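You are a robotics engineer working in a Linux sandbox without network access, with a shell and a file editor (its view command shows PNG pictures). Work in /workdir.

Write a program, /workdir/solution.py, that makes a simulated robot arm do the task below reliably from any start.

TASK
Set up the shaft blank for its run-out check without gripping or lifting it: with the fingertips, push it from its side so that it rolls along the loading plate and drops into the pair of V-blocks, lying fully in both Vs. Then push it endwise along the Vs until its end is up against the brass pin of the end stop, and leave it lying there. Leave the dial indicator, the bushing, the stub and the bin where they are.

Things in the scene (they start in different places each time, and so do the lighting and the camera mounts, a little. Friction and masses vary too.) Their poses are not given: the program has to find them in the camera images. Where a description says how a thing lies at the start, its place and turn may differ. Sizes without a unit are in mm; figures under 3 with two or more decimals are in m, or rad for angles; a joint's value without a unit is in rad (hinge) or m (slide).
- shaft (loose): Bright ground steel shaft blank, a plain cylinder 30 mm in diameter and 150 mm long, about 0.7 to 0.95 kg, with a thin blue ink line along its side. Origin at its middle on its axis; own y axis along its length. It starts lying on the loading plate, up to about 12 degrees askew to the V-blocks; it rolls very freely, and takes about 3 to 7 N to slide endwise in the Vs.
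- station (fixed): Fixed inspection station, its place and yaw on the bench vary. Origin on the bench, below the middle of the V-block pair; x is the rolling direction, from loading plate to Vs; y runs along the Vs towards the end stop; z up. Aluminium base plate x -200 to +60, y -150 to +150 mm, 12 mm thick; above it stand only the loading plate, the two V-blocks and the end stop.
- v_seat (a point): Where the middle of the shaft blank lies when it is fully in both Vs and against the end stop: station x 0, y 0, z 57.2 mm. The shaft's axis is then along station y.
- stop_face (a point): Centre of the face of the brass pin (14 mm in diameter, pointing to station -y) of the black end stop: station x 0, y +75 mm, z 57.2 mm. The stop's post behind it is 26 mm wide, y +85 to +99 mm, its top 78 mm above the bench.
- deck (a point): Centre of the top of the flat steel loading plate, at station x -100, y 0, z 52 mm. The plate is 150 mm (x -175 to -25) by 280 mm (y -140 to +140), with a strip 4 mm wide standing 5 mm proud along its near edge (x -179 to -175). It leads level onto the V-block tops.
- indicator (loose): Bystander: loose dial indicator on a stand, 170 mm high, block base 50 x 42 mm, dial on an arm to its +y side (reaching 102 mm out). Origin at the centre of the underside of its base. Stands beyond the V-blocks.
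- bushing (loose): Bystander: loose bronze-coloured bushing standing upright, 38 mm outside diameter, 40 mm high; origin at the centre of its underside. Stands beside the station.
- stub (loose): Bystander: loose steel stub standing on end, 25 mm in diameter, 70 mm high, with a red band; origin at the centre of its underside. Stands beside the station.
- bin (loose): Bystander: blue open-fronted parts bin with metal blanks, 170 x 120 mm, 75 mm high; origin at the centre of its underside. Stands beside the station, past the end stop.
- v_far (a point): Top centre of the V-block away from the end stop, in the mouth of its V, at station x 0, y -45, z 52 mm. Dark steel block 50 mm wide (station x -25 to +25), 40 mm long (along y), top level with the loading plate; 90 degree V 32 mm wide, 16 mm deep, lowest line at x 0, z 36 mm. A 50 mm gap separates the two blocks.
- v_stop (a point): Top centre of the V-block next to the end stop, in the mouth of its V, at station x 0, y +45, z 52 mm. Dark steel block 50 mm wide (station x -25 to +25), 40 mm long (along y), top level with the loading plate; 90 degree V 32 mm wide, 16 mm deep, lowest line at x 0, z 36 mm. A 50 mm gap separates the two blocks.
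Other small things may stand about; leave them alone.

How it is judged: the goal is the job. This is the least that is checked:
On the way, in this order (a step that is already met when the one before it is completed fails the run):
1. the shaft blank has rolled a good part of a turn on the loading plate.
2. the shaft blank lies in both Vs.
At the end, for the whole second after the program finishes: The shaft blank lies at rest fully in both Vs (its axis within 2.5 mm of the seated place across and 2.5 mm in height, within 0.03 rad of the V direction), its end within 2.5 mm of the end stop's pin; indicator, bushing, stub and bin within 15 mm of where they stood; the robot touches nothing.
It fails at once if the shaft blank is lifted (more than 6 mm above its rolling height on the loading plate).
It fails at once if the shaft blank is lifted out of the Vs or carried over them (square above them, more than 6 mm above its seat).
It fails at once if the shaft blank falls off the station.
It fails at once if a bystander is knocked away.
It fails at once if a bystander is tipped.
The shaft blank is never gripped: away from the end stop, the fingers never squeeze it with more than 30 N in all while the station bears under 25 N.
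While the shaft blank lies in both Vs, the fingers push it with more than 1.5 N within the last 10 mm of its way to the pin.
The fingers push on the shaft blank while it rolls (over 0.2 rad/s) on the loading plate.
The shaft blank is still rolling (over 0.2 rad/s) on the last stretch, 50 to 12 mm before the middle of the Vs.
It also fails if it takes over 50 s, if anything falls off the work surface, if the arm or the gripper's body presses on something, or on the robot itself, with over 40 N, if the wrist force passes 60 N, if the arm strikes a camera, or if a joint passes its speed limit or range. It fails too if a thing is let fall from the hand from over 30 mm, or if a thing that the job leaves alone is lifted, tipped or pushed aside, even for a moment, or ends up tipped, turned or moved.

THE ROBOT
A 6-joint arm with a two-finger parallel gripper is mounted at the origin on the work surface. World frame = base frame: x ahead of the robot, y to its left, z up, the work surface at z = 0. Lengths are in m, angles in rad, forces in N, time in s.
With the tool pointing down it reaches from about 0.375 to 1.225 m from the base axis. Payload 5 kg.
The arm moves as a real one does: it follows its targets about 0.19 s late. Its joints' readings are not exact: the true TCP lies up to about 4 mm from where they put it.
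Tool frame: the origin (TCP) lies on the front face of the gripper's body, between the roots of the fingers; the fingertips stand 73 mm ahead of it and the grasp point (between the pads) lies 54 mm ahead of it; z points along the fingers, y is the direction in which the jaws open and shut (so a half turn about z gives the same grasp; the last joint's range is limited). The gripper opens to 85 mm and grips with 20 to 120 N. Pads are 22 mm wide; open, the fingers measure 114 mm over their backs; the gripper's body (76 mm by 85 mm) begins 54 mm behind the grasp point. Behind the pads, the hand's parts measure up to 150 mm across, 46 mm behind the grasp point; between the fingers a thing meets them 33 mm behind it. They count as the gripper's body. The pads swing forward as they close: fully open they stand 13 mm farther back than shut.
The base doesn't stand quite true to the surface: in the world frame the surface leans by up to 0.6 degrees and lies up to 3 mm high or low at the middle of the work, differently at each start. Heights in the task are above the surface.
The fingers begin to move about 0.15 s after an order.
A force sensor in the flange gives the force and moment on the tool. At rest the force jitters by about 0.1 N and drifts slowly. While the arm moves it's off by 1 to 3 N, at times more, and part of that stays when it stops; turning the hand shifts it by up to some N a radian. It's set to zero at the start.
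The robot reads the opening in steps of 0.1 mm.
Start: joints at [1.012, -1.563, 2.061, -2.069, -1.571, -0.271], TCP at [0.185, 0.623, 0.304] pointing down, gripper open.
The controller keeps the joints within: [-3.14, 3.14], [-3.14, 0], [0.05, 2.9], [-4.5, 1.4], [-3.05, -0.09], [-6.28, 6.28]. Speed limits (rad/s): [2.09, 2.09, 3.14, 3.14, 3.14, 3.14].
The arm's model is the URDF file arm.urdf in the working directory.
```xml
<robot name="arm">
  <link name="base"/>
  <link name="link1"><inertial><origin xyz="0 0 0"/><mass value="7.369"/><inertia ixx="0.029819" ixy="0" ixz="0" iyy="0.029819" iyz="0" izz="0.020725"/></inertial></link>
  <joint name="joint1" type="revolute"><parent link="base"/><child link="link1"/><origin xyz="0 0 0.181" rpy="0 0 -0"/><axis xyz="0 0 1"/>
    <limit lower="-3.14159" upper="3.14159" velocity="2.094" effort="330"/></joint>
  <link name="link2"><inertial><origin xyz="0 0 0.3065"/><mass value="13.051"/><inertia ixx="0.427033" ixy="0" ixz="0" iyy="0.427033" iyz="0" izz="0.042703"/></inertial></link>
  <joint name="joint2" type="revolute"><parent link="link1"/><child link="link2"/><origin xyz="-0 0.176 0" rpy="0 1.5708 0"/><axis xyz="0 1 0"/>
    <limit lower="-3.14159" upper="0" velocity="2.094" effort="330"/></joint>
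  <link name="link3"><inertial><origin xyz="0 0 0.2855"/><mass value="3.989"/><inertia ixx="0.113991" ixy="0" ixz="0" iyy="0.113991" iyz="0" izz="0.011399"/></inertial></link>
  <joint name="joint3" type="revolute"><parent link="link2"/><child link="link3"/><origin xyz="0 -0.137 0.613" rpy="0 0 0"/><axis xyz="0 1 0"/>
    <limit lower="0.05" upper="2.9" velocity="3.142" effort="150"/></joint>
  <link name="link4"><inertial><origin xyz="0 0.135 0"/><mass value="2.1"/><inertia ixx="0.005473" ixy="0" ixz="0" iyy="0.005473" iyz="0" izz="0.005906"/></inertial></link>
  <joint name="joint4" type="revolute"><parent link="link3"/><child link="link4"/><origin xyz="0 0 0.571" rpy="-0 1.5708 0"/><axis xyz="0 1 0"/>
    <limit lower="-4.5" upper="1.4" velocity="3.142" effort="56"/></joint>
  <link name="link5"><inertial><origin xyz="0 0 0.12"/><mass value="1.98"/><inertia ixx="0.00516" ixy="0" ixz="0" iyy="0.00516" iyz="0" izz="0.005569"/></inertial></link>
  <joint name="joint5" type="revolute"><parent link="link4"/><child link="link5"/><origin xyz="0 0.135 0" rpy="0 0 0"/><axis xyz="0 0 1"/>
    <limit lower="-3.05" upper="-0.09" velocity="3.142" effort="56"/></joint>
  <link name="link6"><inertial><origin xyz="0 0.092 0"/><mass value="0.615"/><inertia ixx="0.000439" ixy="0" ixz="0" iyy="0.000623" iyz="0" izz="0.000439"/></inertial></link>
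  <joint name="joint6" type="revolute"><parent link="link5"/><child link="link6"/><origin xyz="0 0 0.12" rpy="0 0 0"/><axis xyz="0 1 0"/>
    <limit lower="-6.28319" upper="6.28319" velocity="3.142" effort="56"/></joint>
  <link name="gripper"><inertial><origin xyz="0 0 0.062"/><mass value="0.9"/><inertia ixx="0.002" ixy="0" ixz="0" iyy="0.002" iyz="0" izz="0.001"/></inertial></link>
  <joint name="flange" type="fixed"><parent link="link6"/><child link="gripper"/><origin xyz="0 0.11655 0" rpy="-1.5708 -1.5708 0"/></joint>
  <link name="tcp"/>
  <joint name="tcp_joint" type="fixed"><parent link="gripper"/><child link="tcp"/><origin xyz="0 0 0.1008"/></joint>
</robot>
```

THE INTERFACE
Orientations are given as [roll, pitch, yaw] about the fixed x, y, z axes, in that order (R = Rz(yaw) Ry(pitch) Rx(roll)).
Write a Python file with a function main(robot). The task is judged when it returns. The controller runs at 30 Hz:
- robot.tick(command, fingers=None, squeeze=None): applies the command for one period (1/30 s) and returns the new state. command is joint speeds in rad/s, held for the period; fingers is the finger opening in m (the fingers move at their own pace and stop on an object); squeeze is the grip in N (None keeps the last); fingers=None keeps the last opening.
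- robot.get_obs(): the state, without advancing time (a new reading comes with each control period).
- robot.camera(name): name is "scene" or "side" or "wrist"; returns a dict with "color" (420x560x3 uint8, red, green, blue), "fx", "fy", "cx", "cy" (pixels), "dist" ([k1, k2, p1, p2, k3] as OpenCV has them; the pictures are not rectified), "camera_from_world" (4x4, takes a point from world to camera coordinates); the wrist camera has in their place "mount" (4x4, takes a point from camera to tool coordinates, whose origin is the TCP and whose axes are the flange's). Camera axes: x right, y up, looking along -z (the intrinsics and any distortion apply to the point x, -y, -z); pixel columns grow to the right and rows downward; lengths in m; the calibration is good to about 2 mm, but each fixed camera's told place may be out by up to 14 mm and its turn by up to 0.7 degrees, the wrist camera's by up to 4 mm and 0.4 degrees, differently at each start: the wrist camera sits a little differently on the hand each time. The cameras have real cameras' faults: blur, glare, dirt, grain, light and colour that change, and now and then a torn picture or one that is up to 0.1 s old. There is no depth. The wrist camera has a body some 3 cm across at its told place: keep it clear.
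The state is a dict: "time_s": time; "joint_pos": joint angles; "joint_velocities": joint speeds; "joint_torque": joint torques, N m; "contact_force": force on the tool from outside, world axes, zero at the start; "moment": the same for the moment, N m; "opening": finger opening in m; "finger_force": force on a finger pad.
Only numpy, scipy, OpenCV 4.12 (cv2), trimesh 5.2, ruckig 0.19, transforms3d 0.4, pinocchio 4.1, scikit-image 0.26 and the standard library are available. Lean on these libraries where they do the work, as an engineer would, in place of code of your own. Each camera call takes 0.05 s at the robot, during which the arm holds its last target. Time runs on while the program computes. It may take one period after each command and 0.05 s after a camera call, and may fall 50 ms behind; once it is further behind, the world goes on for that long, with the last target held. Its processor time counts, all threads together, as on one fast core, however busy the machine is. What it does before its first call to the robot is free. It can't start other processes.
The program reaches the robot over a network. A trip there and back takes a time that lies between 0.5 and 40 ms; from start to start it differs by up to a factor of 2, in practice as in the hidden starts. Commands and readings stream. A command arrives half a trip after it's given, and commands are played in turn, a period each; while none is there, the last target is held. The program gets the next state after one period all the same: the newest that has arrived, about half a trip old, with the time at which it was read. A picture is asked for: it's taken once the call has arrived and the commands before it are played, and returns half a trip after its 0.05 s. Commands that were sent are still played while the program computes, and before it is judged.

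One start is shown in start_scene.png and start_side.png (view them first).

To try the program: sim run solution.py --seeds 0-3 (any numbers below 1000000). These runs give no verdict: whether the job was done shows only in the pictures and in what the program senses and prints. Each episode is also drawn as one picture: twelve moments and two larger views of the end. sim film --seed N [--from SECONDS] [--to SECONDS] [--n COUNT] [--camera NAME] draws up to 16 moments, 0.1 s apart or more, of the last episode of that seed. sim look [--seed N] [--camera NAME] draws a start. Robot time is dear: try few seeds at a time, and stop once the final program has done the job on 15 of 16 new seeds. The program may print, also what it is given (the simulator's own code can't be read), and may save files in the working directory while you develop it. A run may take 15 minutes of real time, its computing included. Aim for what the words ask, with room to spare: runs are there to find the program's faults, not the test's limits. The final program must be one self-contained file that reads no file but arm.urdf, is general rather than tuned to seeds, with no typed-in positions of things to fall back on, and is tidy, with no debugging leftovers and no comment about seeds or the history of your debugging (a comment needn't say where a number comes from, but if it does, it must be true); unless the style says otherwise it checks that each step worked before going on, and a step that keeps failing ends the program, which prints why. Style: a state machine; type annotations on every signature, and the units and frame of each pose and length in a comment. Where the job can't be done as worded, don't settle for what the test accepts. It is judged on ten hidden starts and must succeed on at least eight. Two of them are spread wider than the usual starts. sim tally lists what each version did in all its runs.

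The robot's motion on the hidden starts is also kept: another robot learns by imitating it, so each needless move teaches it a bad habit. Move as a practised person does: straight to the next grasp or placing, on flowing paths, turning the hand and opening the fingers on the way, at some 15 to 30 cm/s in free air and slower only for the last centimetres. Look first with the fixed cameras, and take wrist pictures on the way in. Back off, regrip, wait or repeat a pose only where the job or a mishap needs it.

View /workdir/start_scene.png

View /workdir/start_side.png

```bash
cd /workdir; ls -la; sim --help; sim run --help; sim look --help; sim film --help; nproc; python3 --version
```

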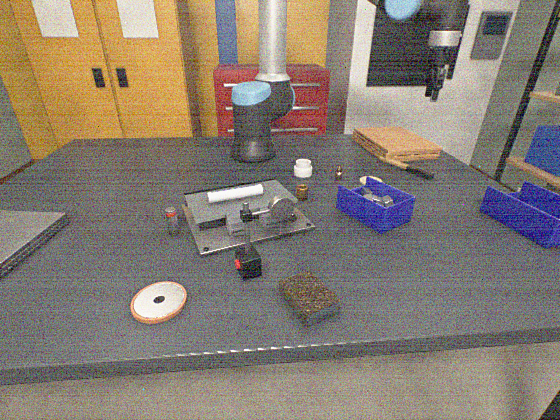

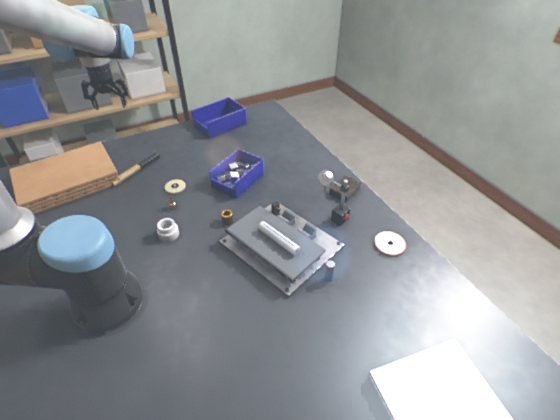

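```text
total 872
drwxr-xr-x  3 agent agent   4096 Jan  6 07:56 .
drwxr-xr-x 23 root  root    4096 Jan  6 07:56 ..
-rw-r--r--  1 agent agent   2861 Jan  1  1970 arm.urdf
drwxr-xr-x  2 agent agent   4096 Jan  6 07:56 pics
-rw-r--r--  1 agent agent 594774 Jan  1  1970 start_scene.png
-rw-r--r--  1 agent agent 276238 Jan  1  1970 start_side.png
usage: sim [-h] {run,look,film,tally} ...

positional arguments:
  {run,look,film,tally}

options:
  -h, --help            show this help message and exit
usage: sim run [-h] [--seeds SEEDS] [--film] program

positional arguments:
  program

options:
  -h, --help     show this help message and exit
  --seeds SEEDS
  --film
usage: sim look [-h] [--seed SEED] [--camera CAMERA]

options:
  -h, --help       show this help message and exit
  --seed SEED
  --camera CAMERA
usage: sim film [-h] [--seed SEED] [--from START] [--to STOP] [--n N]
                [--camera CAMERA]

options:
  -h, --help       show this help message and exit
  --seed SEED
  --from START
  --to STOP
  --n N
  --camera CAMERA
4
Python 3.13.15
```

```bash
cd /workdir; for s in 1 2 3; do sim look --seed $s; done; sim look --seed 1 --camera wrist; ls -la pics; sim tally
```

```text
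picture: /workdir/pics/look_1.png
picture: /workdir/pics/look_2.png
picture: /workdir/pics/look_3.png
picture: /workdir/pics/look_4.png
total 1192
drwxr-xr-x 2 agent agent   4096 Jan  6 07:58 .
drwxr-xr-x 3 agent agent   4096 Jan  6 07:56 ..
-rw-r--r-- 1 agent agent 321270 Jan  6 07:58 look_1.png
-rw-r--r-- 1 agent agent 292921 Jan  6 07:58 look_2.png
-rw-r--r-- 1 agent agent 286808 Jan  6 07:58 look_3.png
-rw-r--r-- 1 agent agent 300103 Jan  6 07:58 look_4.png
no runs yet
```

View /workdir/pics/look_1.png

View /workdir/pics/look_2.png

View /workdir/pics/look_4.png

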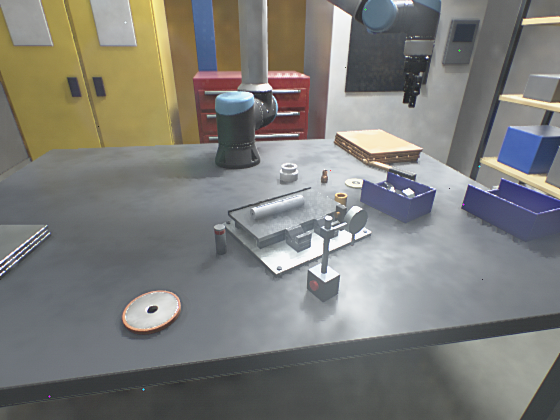

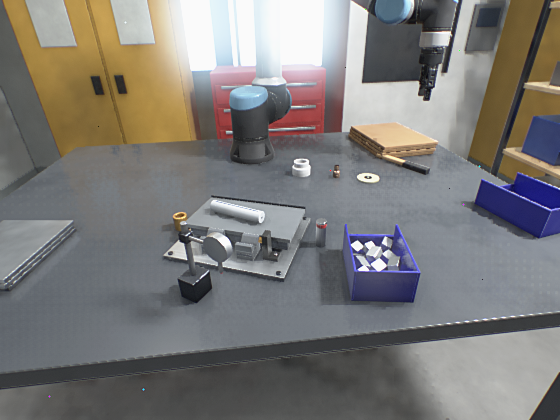

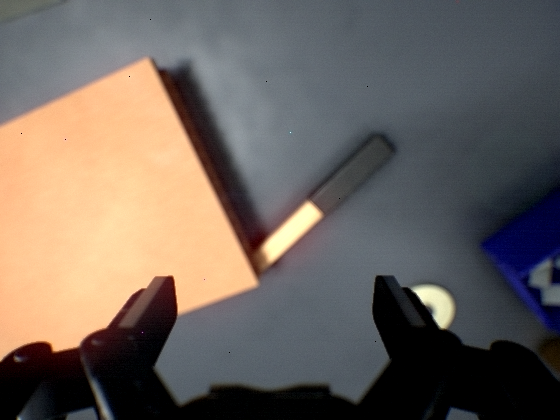

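```bash
cd /workdir; mkdir -p dev data; cat > dev/cap0.py <<'E'
import pickle, time, numpy as np
def main(robot):
    d={'obs':robot.get_obs()}
    for n in ('scene','side','wrist'):
        d[n]=robot.camera(n)
        print(n,{k:(np.round(v,4) if k!='color' else v.shape) for k,v in d[n].items()})
    print(d['obs'])
    pickle.dump(d,open(f'/workdir/data/c0_{time.time():.0f}.pkl','wb'))
E
sim run dev/cap0.py --seeds 1; ls data pics
```

```text
seed 1: ran (1.45 s)
  peaks (forces smoothed over 0.04 s; joint_speed as a share of its limit): {'wrist_N': 0.03, 'joint_speed': 0.0}
  printed:
    scene {'color': (420, 560, 3), 'fx': np.float64(321.72), 'fy': np.float64(321.72), 'cx': np.float64(279.5), 'cy': np.float64(209.5), 'dist': array([0., 0., 0., 0., 0.]), 'camera_from_world': array([[ 0.1588,  0.9873,  0.0086, -0.1709],
           [-0.4519,  0.0649,  0.8897,  0.2096],
           [ 0.8778, -0.1451,  0.4565, -1.3596],
           [ 0.    ,  0.    ,  0.    ,  1.    ]])}
    side {'color': (420, 560, 3), 'fx': np.float64(379.715), 'fy': np.float64(379.2775), 'cx': np.float64(279.8675), 'cy': np.float64(208.4938), 'dist': array([-0.0539,  0.0591, -0.0008,  0.0007, -0.0192]), 'camera_from_world': array([[ 0.8743, -0.4846, -0.0286, -0.481 ],
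           [ 0.3566,  0.6011,  0.7152, -0.296 ],
           [-0.3294, -0.6355,  0.6983, -1.0352],
           [ 0.    ,  0.    ,  0.    ,  1.    ]])}
    wrist {'color': (420, 560, 3), 'fx': np.float64(341.1538), 'fy': np.float64(340.7862), 'cx': np.float64(281.9062), 'cy': np.float64(209.0012), 'dist': array([-0.055 ,  0.063 , -0.001 ,  0.0001, -0.0207]), 'mount': array([[ 0.000e+00,  9.527e-01,  3.040e-01,  7.790e-02],
           [ 1.000e+00, -3.000e-04,  9.000e-04, -2.000e-04],
           [ 9.000e-04,  3.040e-01, -9.527e-01, -7.020e-02],
           [ 0.000e+00,  0.000e+00,  0.000e+00,  1.000e+00]])}
    {'time_s': 0.0, 'joint_pos': array([ 1.01200548, -1.56328532,  2.06120568, -2.0688216 , -1.57079112,
           -0.27098405]), 'joint_velocities': array([ 2.27896189e-04,  2.41389535e-04, -5.29723484e-04,  3.47417529e-05,
            1.33533539e-03,  3.69990057e-04]), 'joint_torque': array([-4.52638590e-01, -4.15381666e+01, -4.16771887e+01, -4.12816015e+00,
           -1.13361096e-02,  3.46371744e-03]), 'contact_force': array([0., 0., 0.]), 'moment': array([0.0045327 , 0.00302163, 0.00170797]), 'finger_force': 0.0, 'opening': 0.085426}
1 run
data:
c0_1799222314.pkl

pics:
look_1.png
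look_2.png
look_3.png
look_4.png
```

```bash
cd /workdir; cat > dev/rect.py <<'E'
import pickle,glob,numpy as np,cv2,pinocchio as pin
def proj(c,T,P):
    p=P@T[:3,:3].T+T[:3,3]; p=p*[1,-1,-1]
    K=np.array([[c['fx'],0,c['cx']],[0,c['fy'],c['cy']],[0,0,1]])
    return cv2.projectPoints(p.reshape(-1,3),np.zeros(3),np.zeros(3),K,np.array(c['dist'],float))[0].reshape(P.shape[:-1]+(2,))
d=pickle.load(open(glob.glob('data/c0*')[0],'rb'))
X,Y=np.meshgrid(np.arange(.3,1.0,.001),np.arange(.4,-.4,-.001))
o=[]
for n in('scene','side'):
    c=d[n];uv=proj(c,c['camera_from_world'],np.dstack([X,Y,X*0+.052])).astype('f4')
    o.append(cv2.remap(c['color'],uv[...,0],uv[...,1],cv2.INTER_CUBIC))
    print(np.linalg.inv(c['camera_from_world'])[:3,3])
cv2.imwrite('pics/t.png',np.hstack(o)[...,::-1])
m=pin.buildModelFromUrdf('arm.urdf');D=m.createData();pin.framesForwardKinematics(m,D,d['obs']['joint_pos']);print(D.oMf[m.getFrameId('tcp')])
E
python3 dev/rect.py; for s in 0 2 3 4 5 6 7 8 9; do sim look --seed $s --camera side; done
python3 -c "
import cv2,numpy as np
I=[cv2.imread(f'pics/look_{i}.png') for i in range(5,14)]
cv2.imwrite('pics/m.png',np.vstack([np.hstack(I[i:i+3]) for i in (0,3,6)]))"
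```

View /workdir/pics/t.png

View /workdir/pics/m.png

```text
[ 1.31529963 -0.04220749  0.43559903]
[ 0.18506811 -0.71302482  0.92085199]
  R =
   0.283846     0.95887 5.08384e-05
    0.95887   -0.283846 8.44506e-05
9.54074e-05 2.47764e-05          -1
  p = 0.184503 0.623282 0.303933

picture: /workdir/pics/look_5.png
picture: /workdir/pics/look_6.png
picture: /workdir/pics/look_7.png
picture: /workdir/pics/look_8.png
picture: /workdir/pics/look_9.png
picture: /workdir/pics/look_10.png
picture: /workdir/pics/look_11.png
picture: /workdir/pics/look_12.png
picture: /workdir/pics/look_13.png
```

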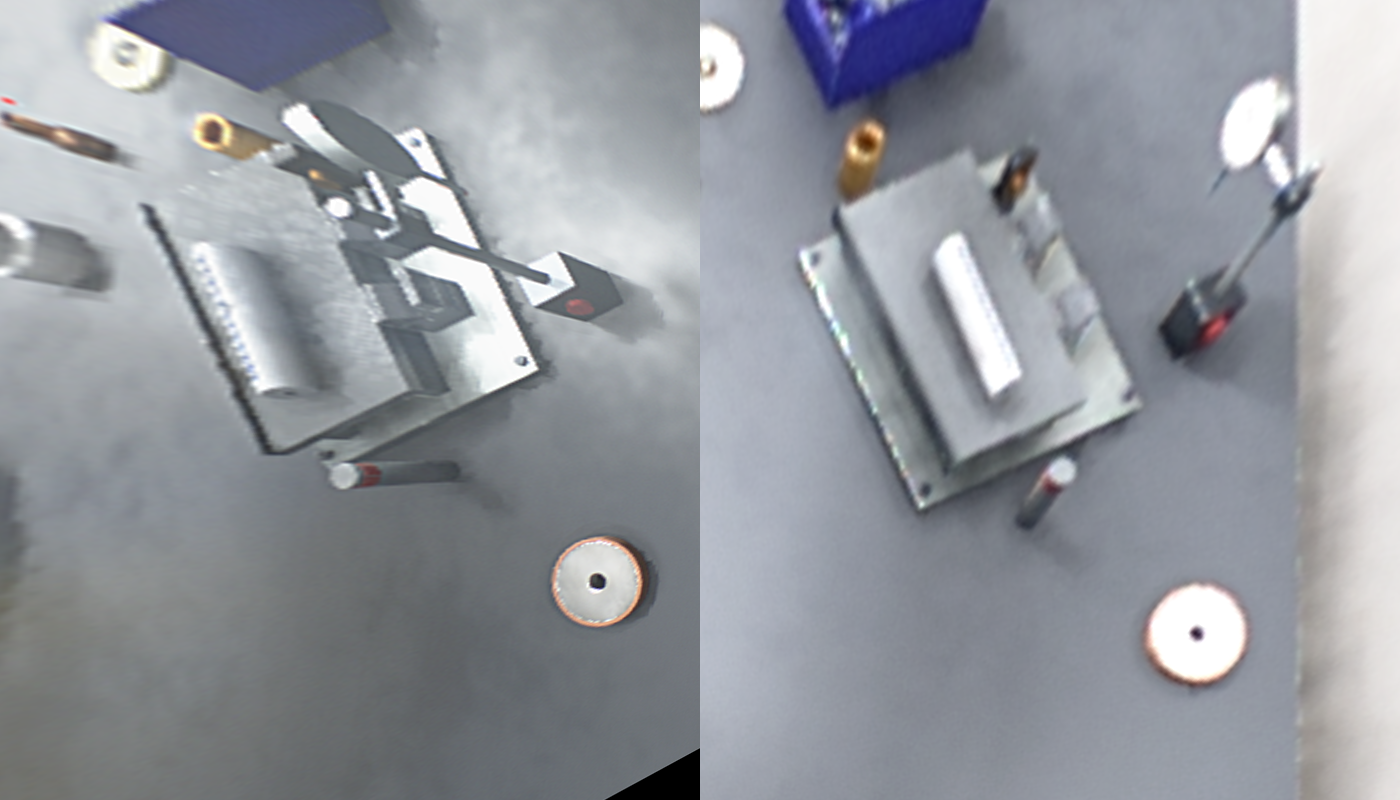

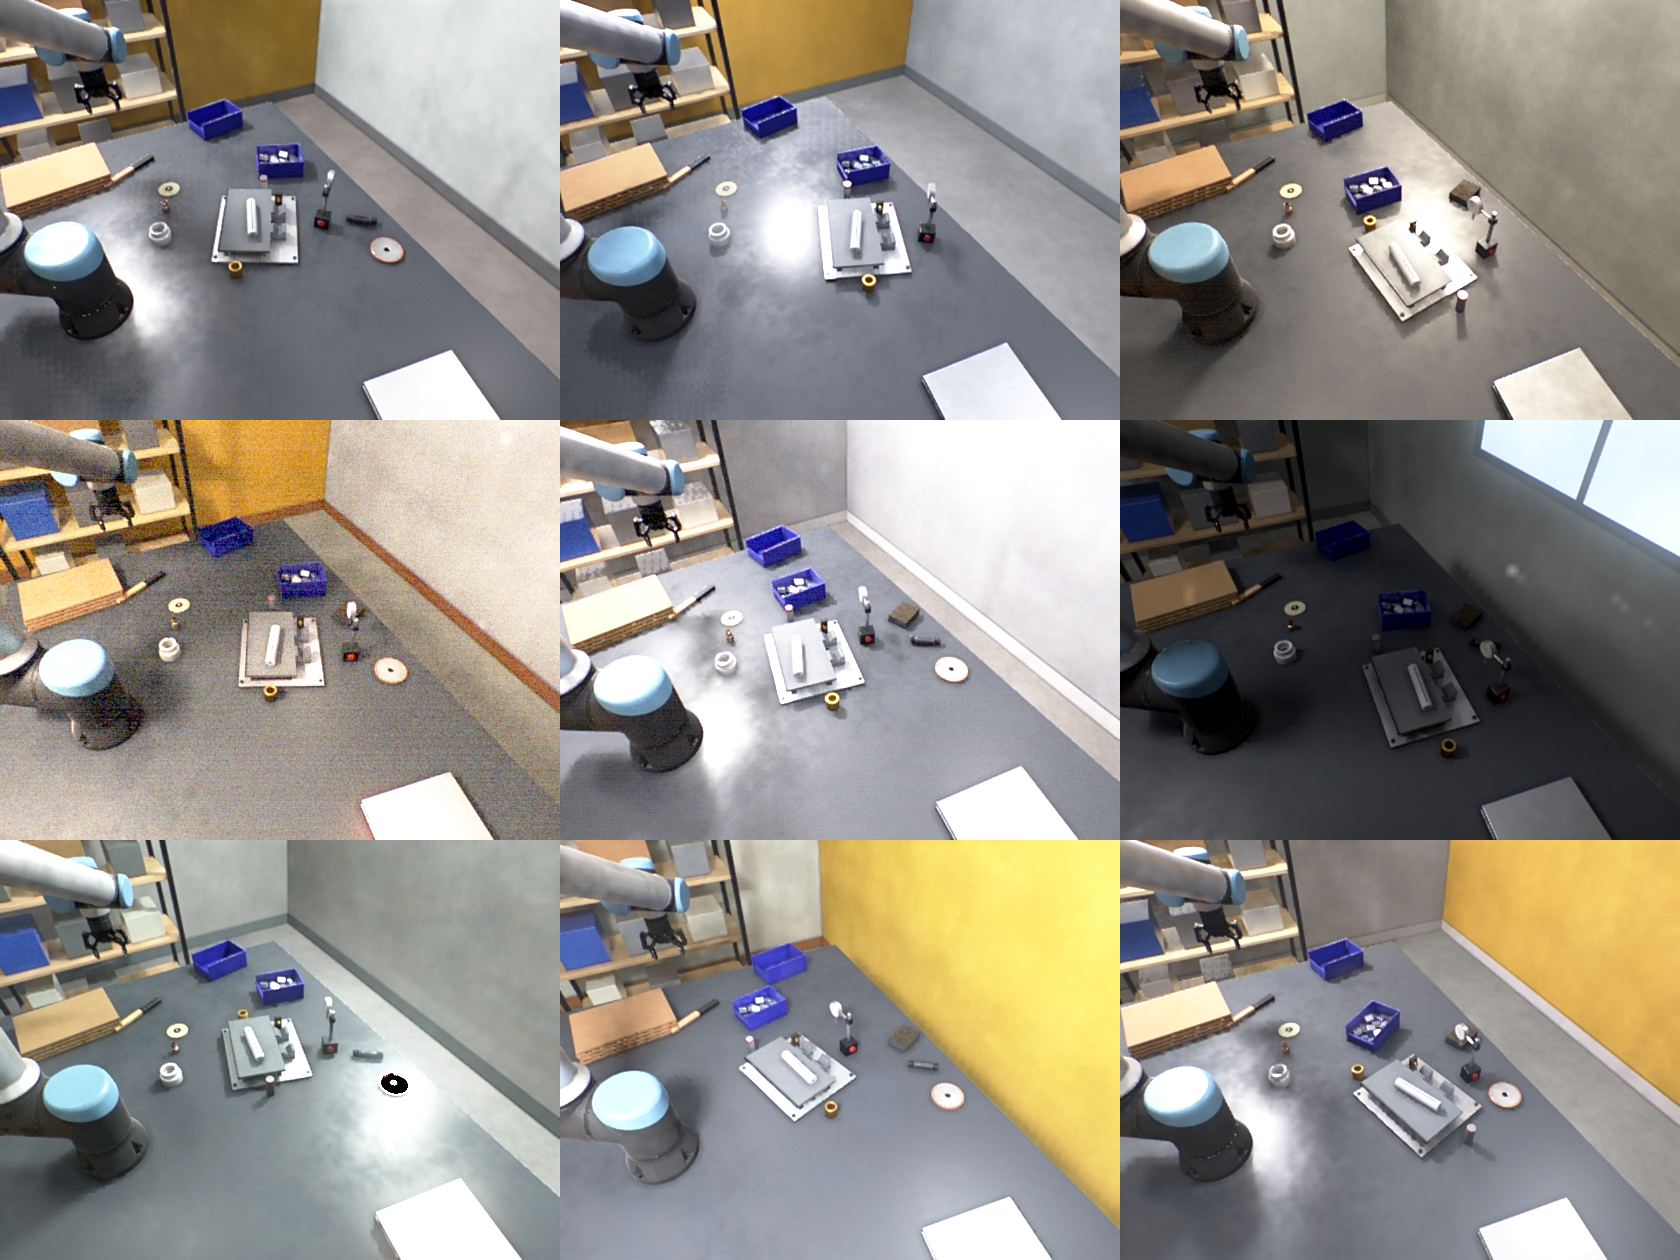

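```bash
cd /workdir; cat > dev/base.py <<'E'
import numpy as np, cv2, pinocchio as pin
from scipy.spatial.transform import Rotation
cv2.setNumThreads(1)
DT=1/30
def planar(x,y,z,yaw):
    T=np.eye(4);T[:3,:3]=Rotation.from_euler('z',yaw).as_matrix();T[:3,3]=x,y,z;return T
class View:
    def __init__(s,c,tool=None):
        K=np.array([[c['fx'],0,c['cx']],[0,c['fy'],c['cy']],[0,0,1.]]);s.K=K
        s.color=cv2.undistort(c['color'],K,np.asarray(c['dist'],float))
        T=c['camera_from_world'] if tool is None else np.linalg.inv(tool@c['mount'])
        s.T=np.diag([1,-1,-1,1.])@T; s.P=K@s.T[:3]
        g=cv2.medianBlur(cv2.cvtColor(s.color,cv2.COLOR_RGB2GRAY),3).astype('f4')
        s.g=np.log(g+12)
    def plan(s,F,z,n,step):
        A=np.array([[step,0,-step*(n//2)],[0,step,-step*(n//2)],[0,0,z],[0,0,1]])
        return cv2.warpPerspective(s.g,s.P@F@A,(n,n),flags=cv2.INTER_LINEAR|cv2.WARP_INVERSE_MAP,borderMode=cv2.BORDER_REPLICATE)
PL=[(-.2,.06,.15,.012),(-.177,-.025,.14,.052)]
def score(v,F,n,step):
    m=int(.21/step)+2;N=n+2*m;S=np.zeros((n,n),'f4')
    for x0,x1,h,z in PL:
        im=v.plan(F,z,N,step)
        gx=cv2.Sobel(im,-1,1,0);gy=cv2.Sobel(im,-1,0,1)
        nr=np.sqrt(gx*gx+gy*gy+.3**2)
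        ex=np.abs(cv2.blur(gx/nr,(1,int(2*h/step)|1)));ey=np.abs(cv2.blur(gy/nr,(int((x1-x0)/step)|1,1)))
        for e,x,y in((ex,x0,0),(ex,x1,0),(ey,(x0+x1)/2,h),(ey,(x0+x1)/2,-h)):
            i=m+round(y/step);j=m+round(x/step);S+=e[i:i+n,j:j+n]
    return S/8
def coarse(v,c=(.75,0),n=160,step=.005,yaws=np.radians(np.arange(-90,91,3))):
    R=[]
    for y in yaws:
        F=planar(*c,0,y);S=score(v,F,n,step);i,j=np.unravel_index(S.argmax(),S.shape)
        p=F@[(j-n//2)*step,(i-n//2)*step,0,1];R.append((S.max(),p[0],p[1],y))
    return np.array(sorted(R,reverse=True))
class Arm:
    def __init__(s,robot):
        s.r=robot;s.m=pin.buildModelFromUrdf('arm.urdf');s.d=s.m.createData();s.f=s.m.getFrameId('tcp')
        s.o=robot.get_obs();s.q=s.o['joint_pos'].copy();T=s.fk(s.q);s.p=np.r_[T[:3,3],np.arctan2(T[1,0],T[0,0])]
    def fk(s,q):
        pin.framesForwardKinematics(s.m,s.d,q);return s.d.oMf[s.f].homogeneous.copy()
    def step(s,p,**k):
        G=pin.SE3(planar(*p)@np.diag([1,-1,-1,1.]));q=s.q.copy()
        for _ in range(3):
            e=pin.log6(pin.SE3(s.fk(q)).actInv(G)).vector
            q+=np.linalg.solve(pin.computeFrameJacobian(s.m,s.d,q,s.f),e)
        s.o=s.r.tick((q-s.q)/DT,**k);s.q=q;s.p=np.array(p)
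    def move(s,p,T,**k):
        a=s.p.copy();n=int(T/DT)
        for i in range(1,n+1):
            u=i/n;s.step(a+(np.array(p)-a)*(10*u**3-15*u**4+6*u**5),**k)
E
cat > dev/t1.py <<'E'
import sys,pickle,glob,time;sys.path.insert(0,'dev')
from base import *
np.set_printoptions(precision=3,suppress=True)
for f in sorted(glob.glob('data/c[01]*')):
  d=pickle.load(open(f,'rb'))
  for n in('scene','side'):
    t=time.time();R=coarse(View(d[n]));far=R[(np.abs(R[:,3]-R[0,3])>.2)|(np.hypot(*(R[:,1:3]-R[0,1:3]).T)>.04)][0];print(f,n,round(time.time()-t,2),R[0],far)
E
python3 dev/t1.py
```

```text
data/c0_1799222314.pkl scene 0.12 [0.642 0.668 0.149 0.471] [ 0.443  0.687  0.046 -1.1  ]
data/c0_1799222314.pkl side 0.09 [0.717 0.651 0.136 0.419] [0.423 0.684 0.164 0.524]
```

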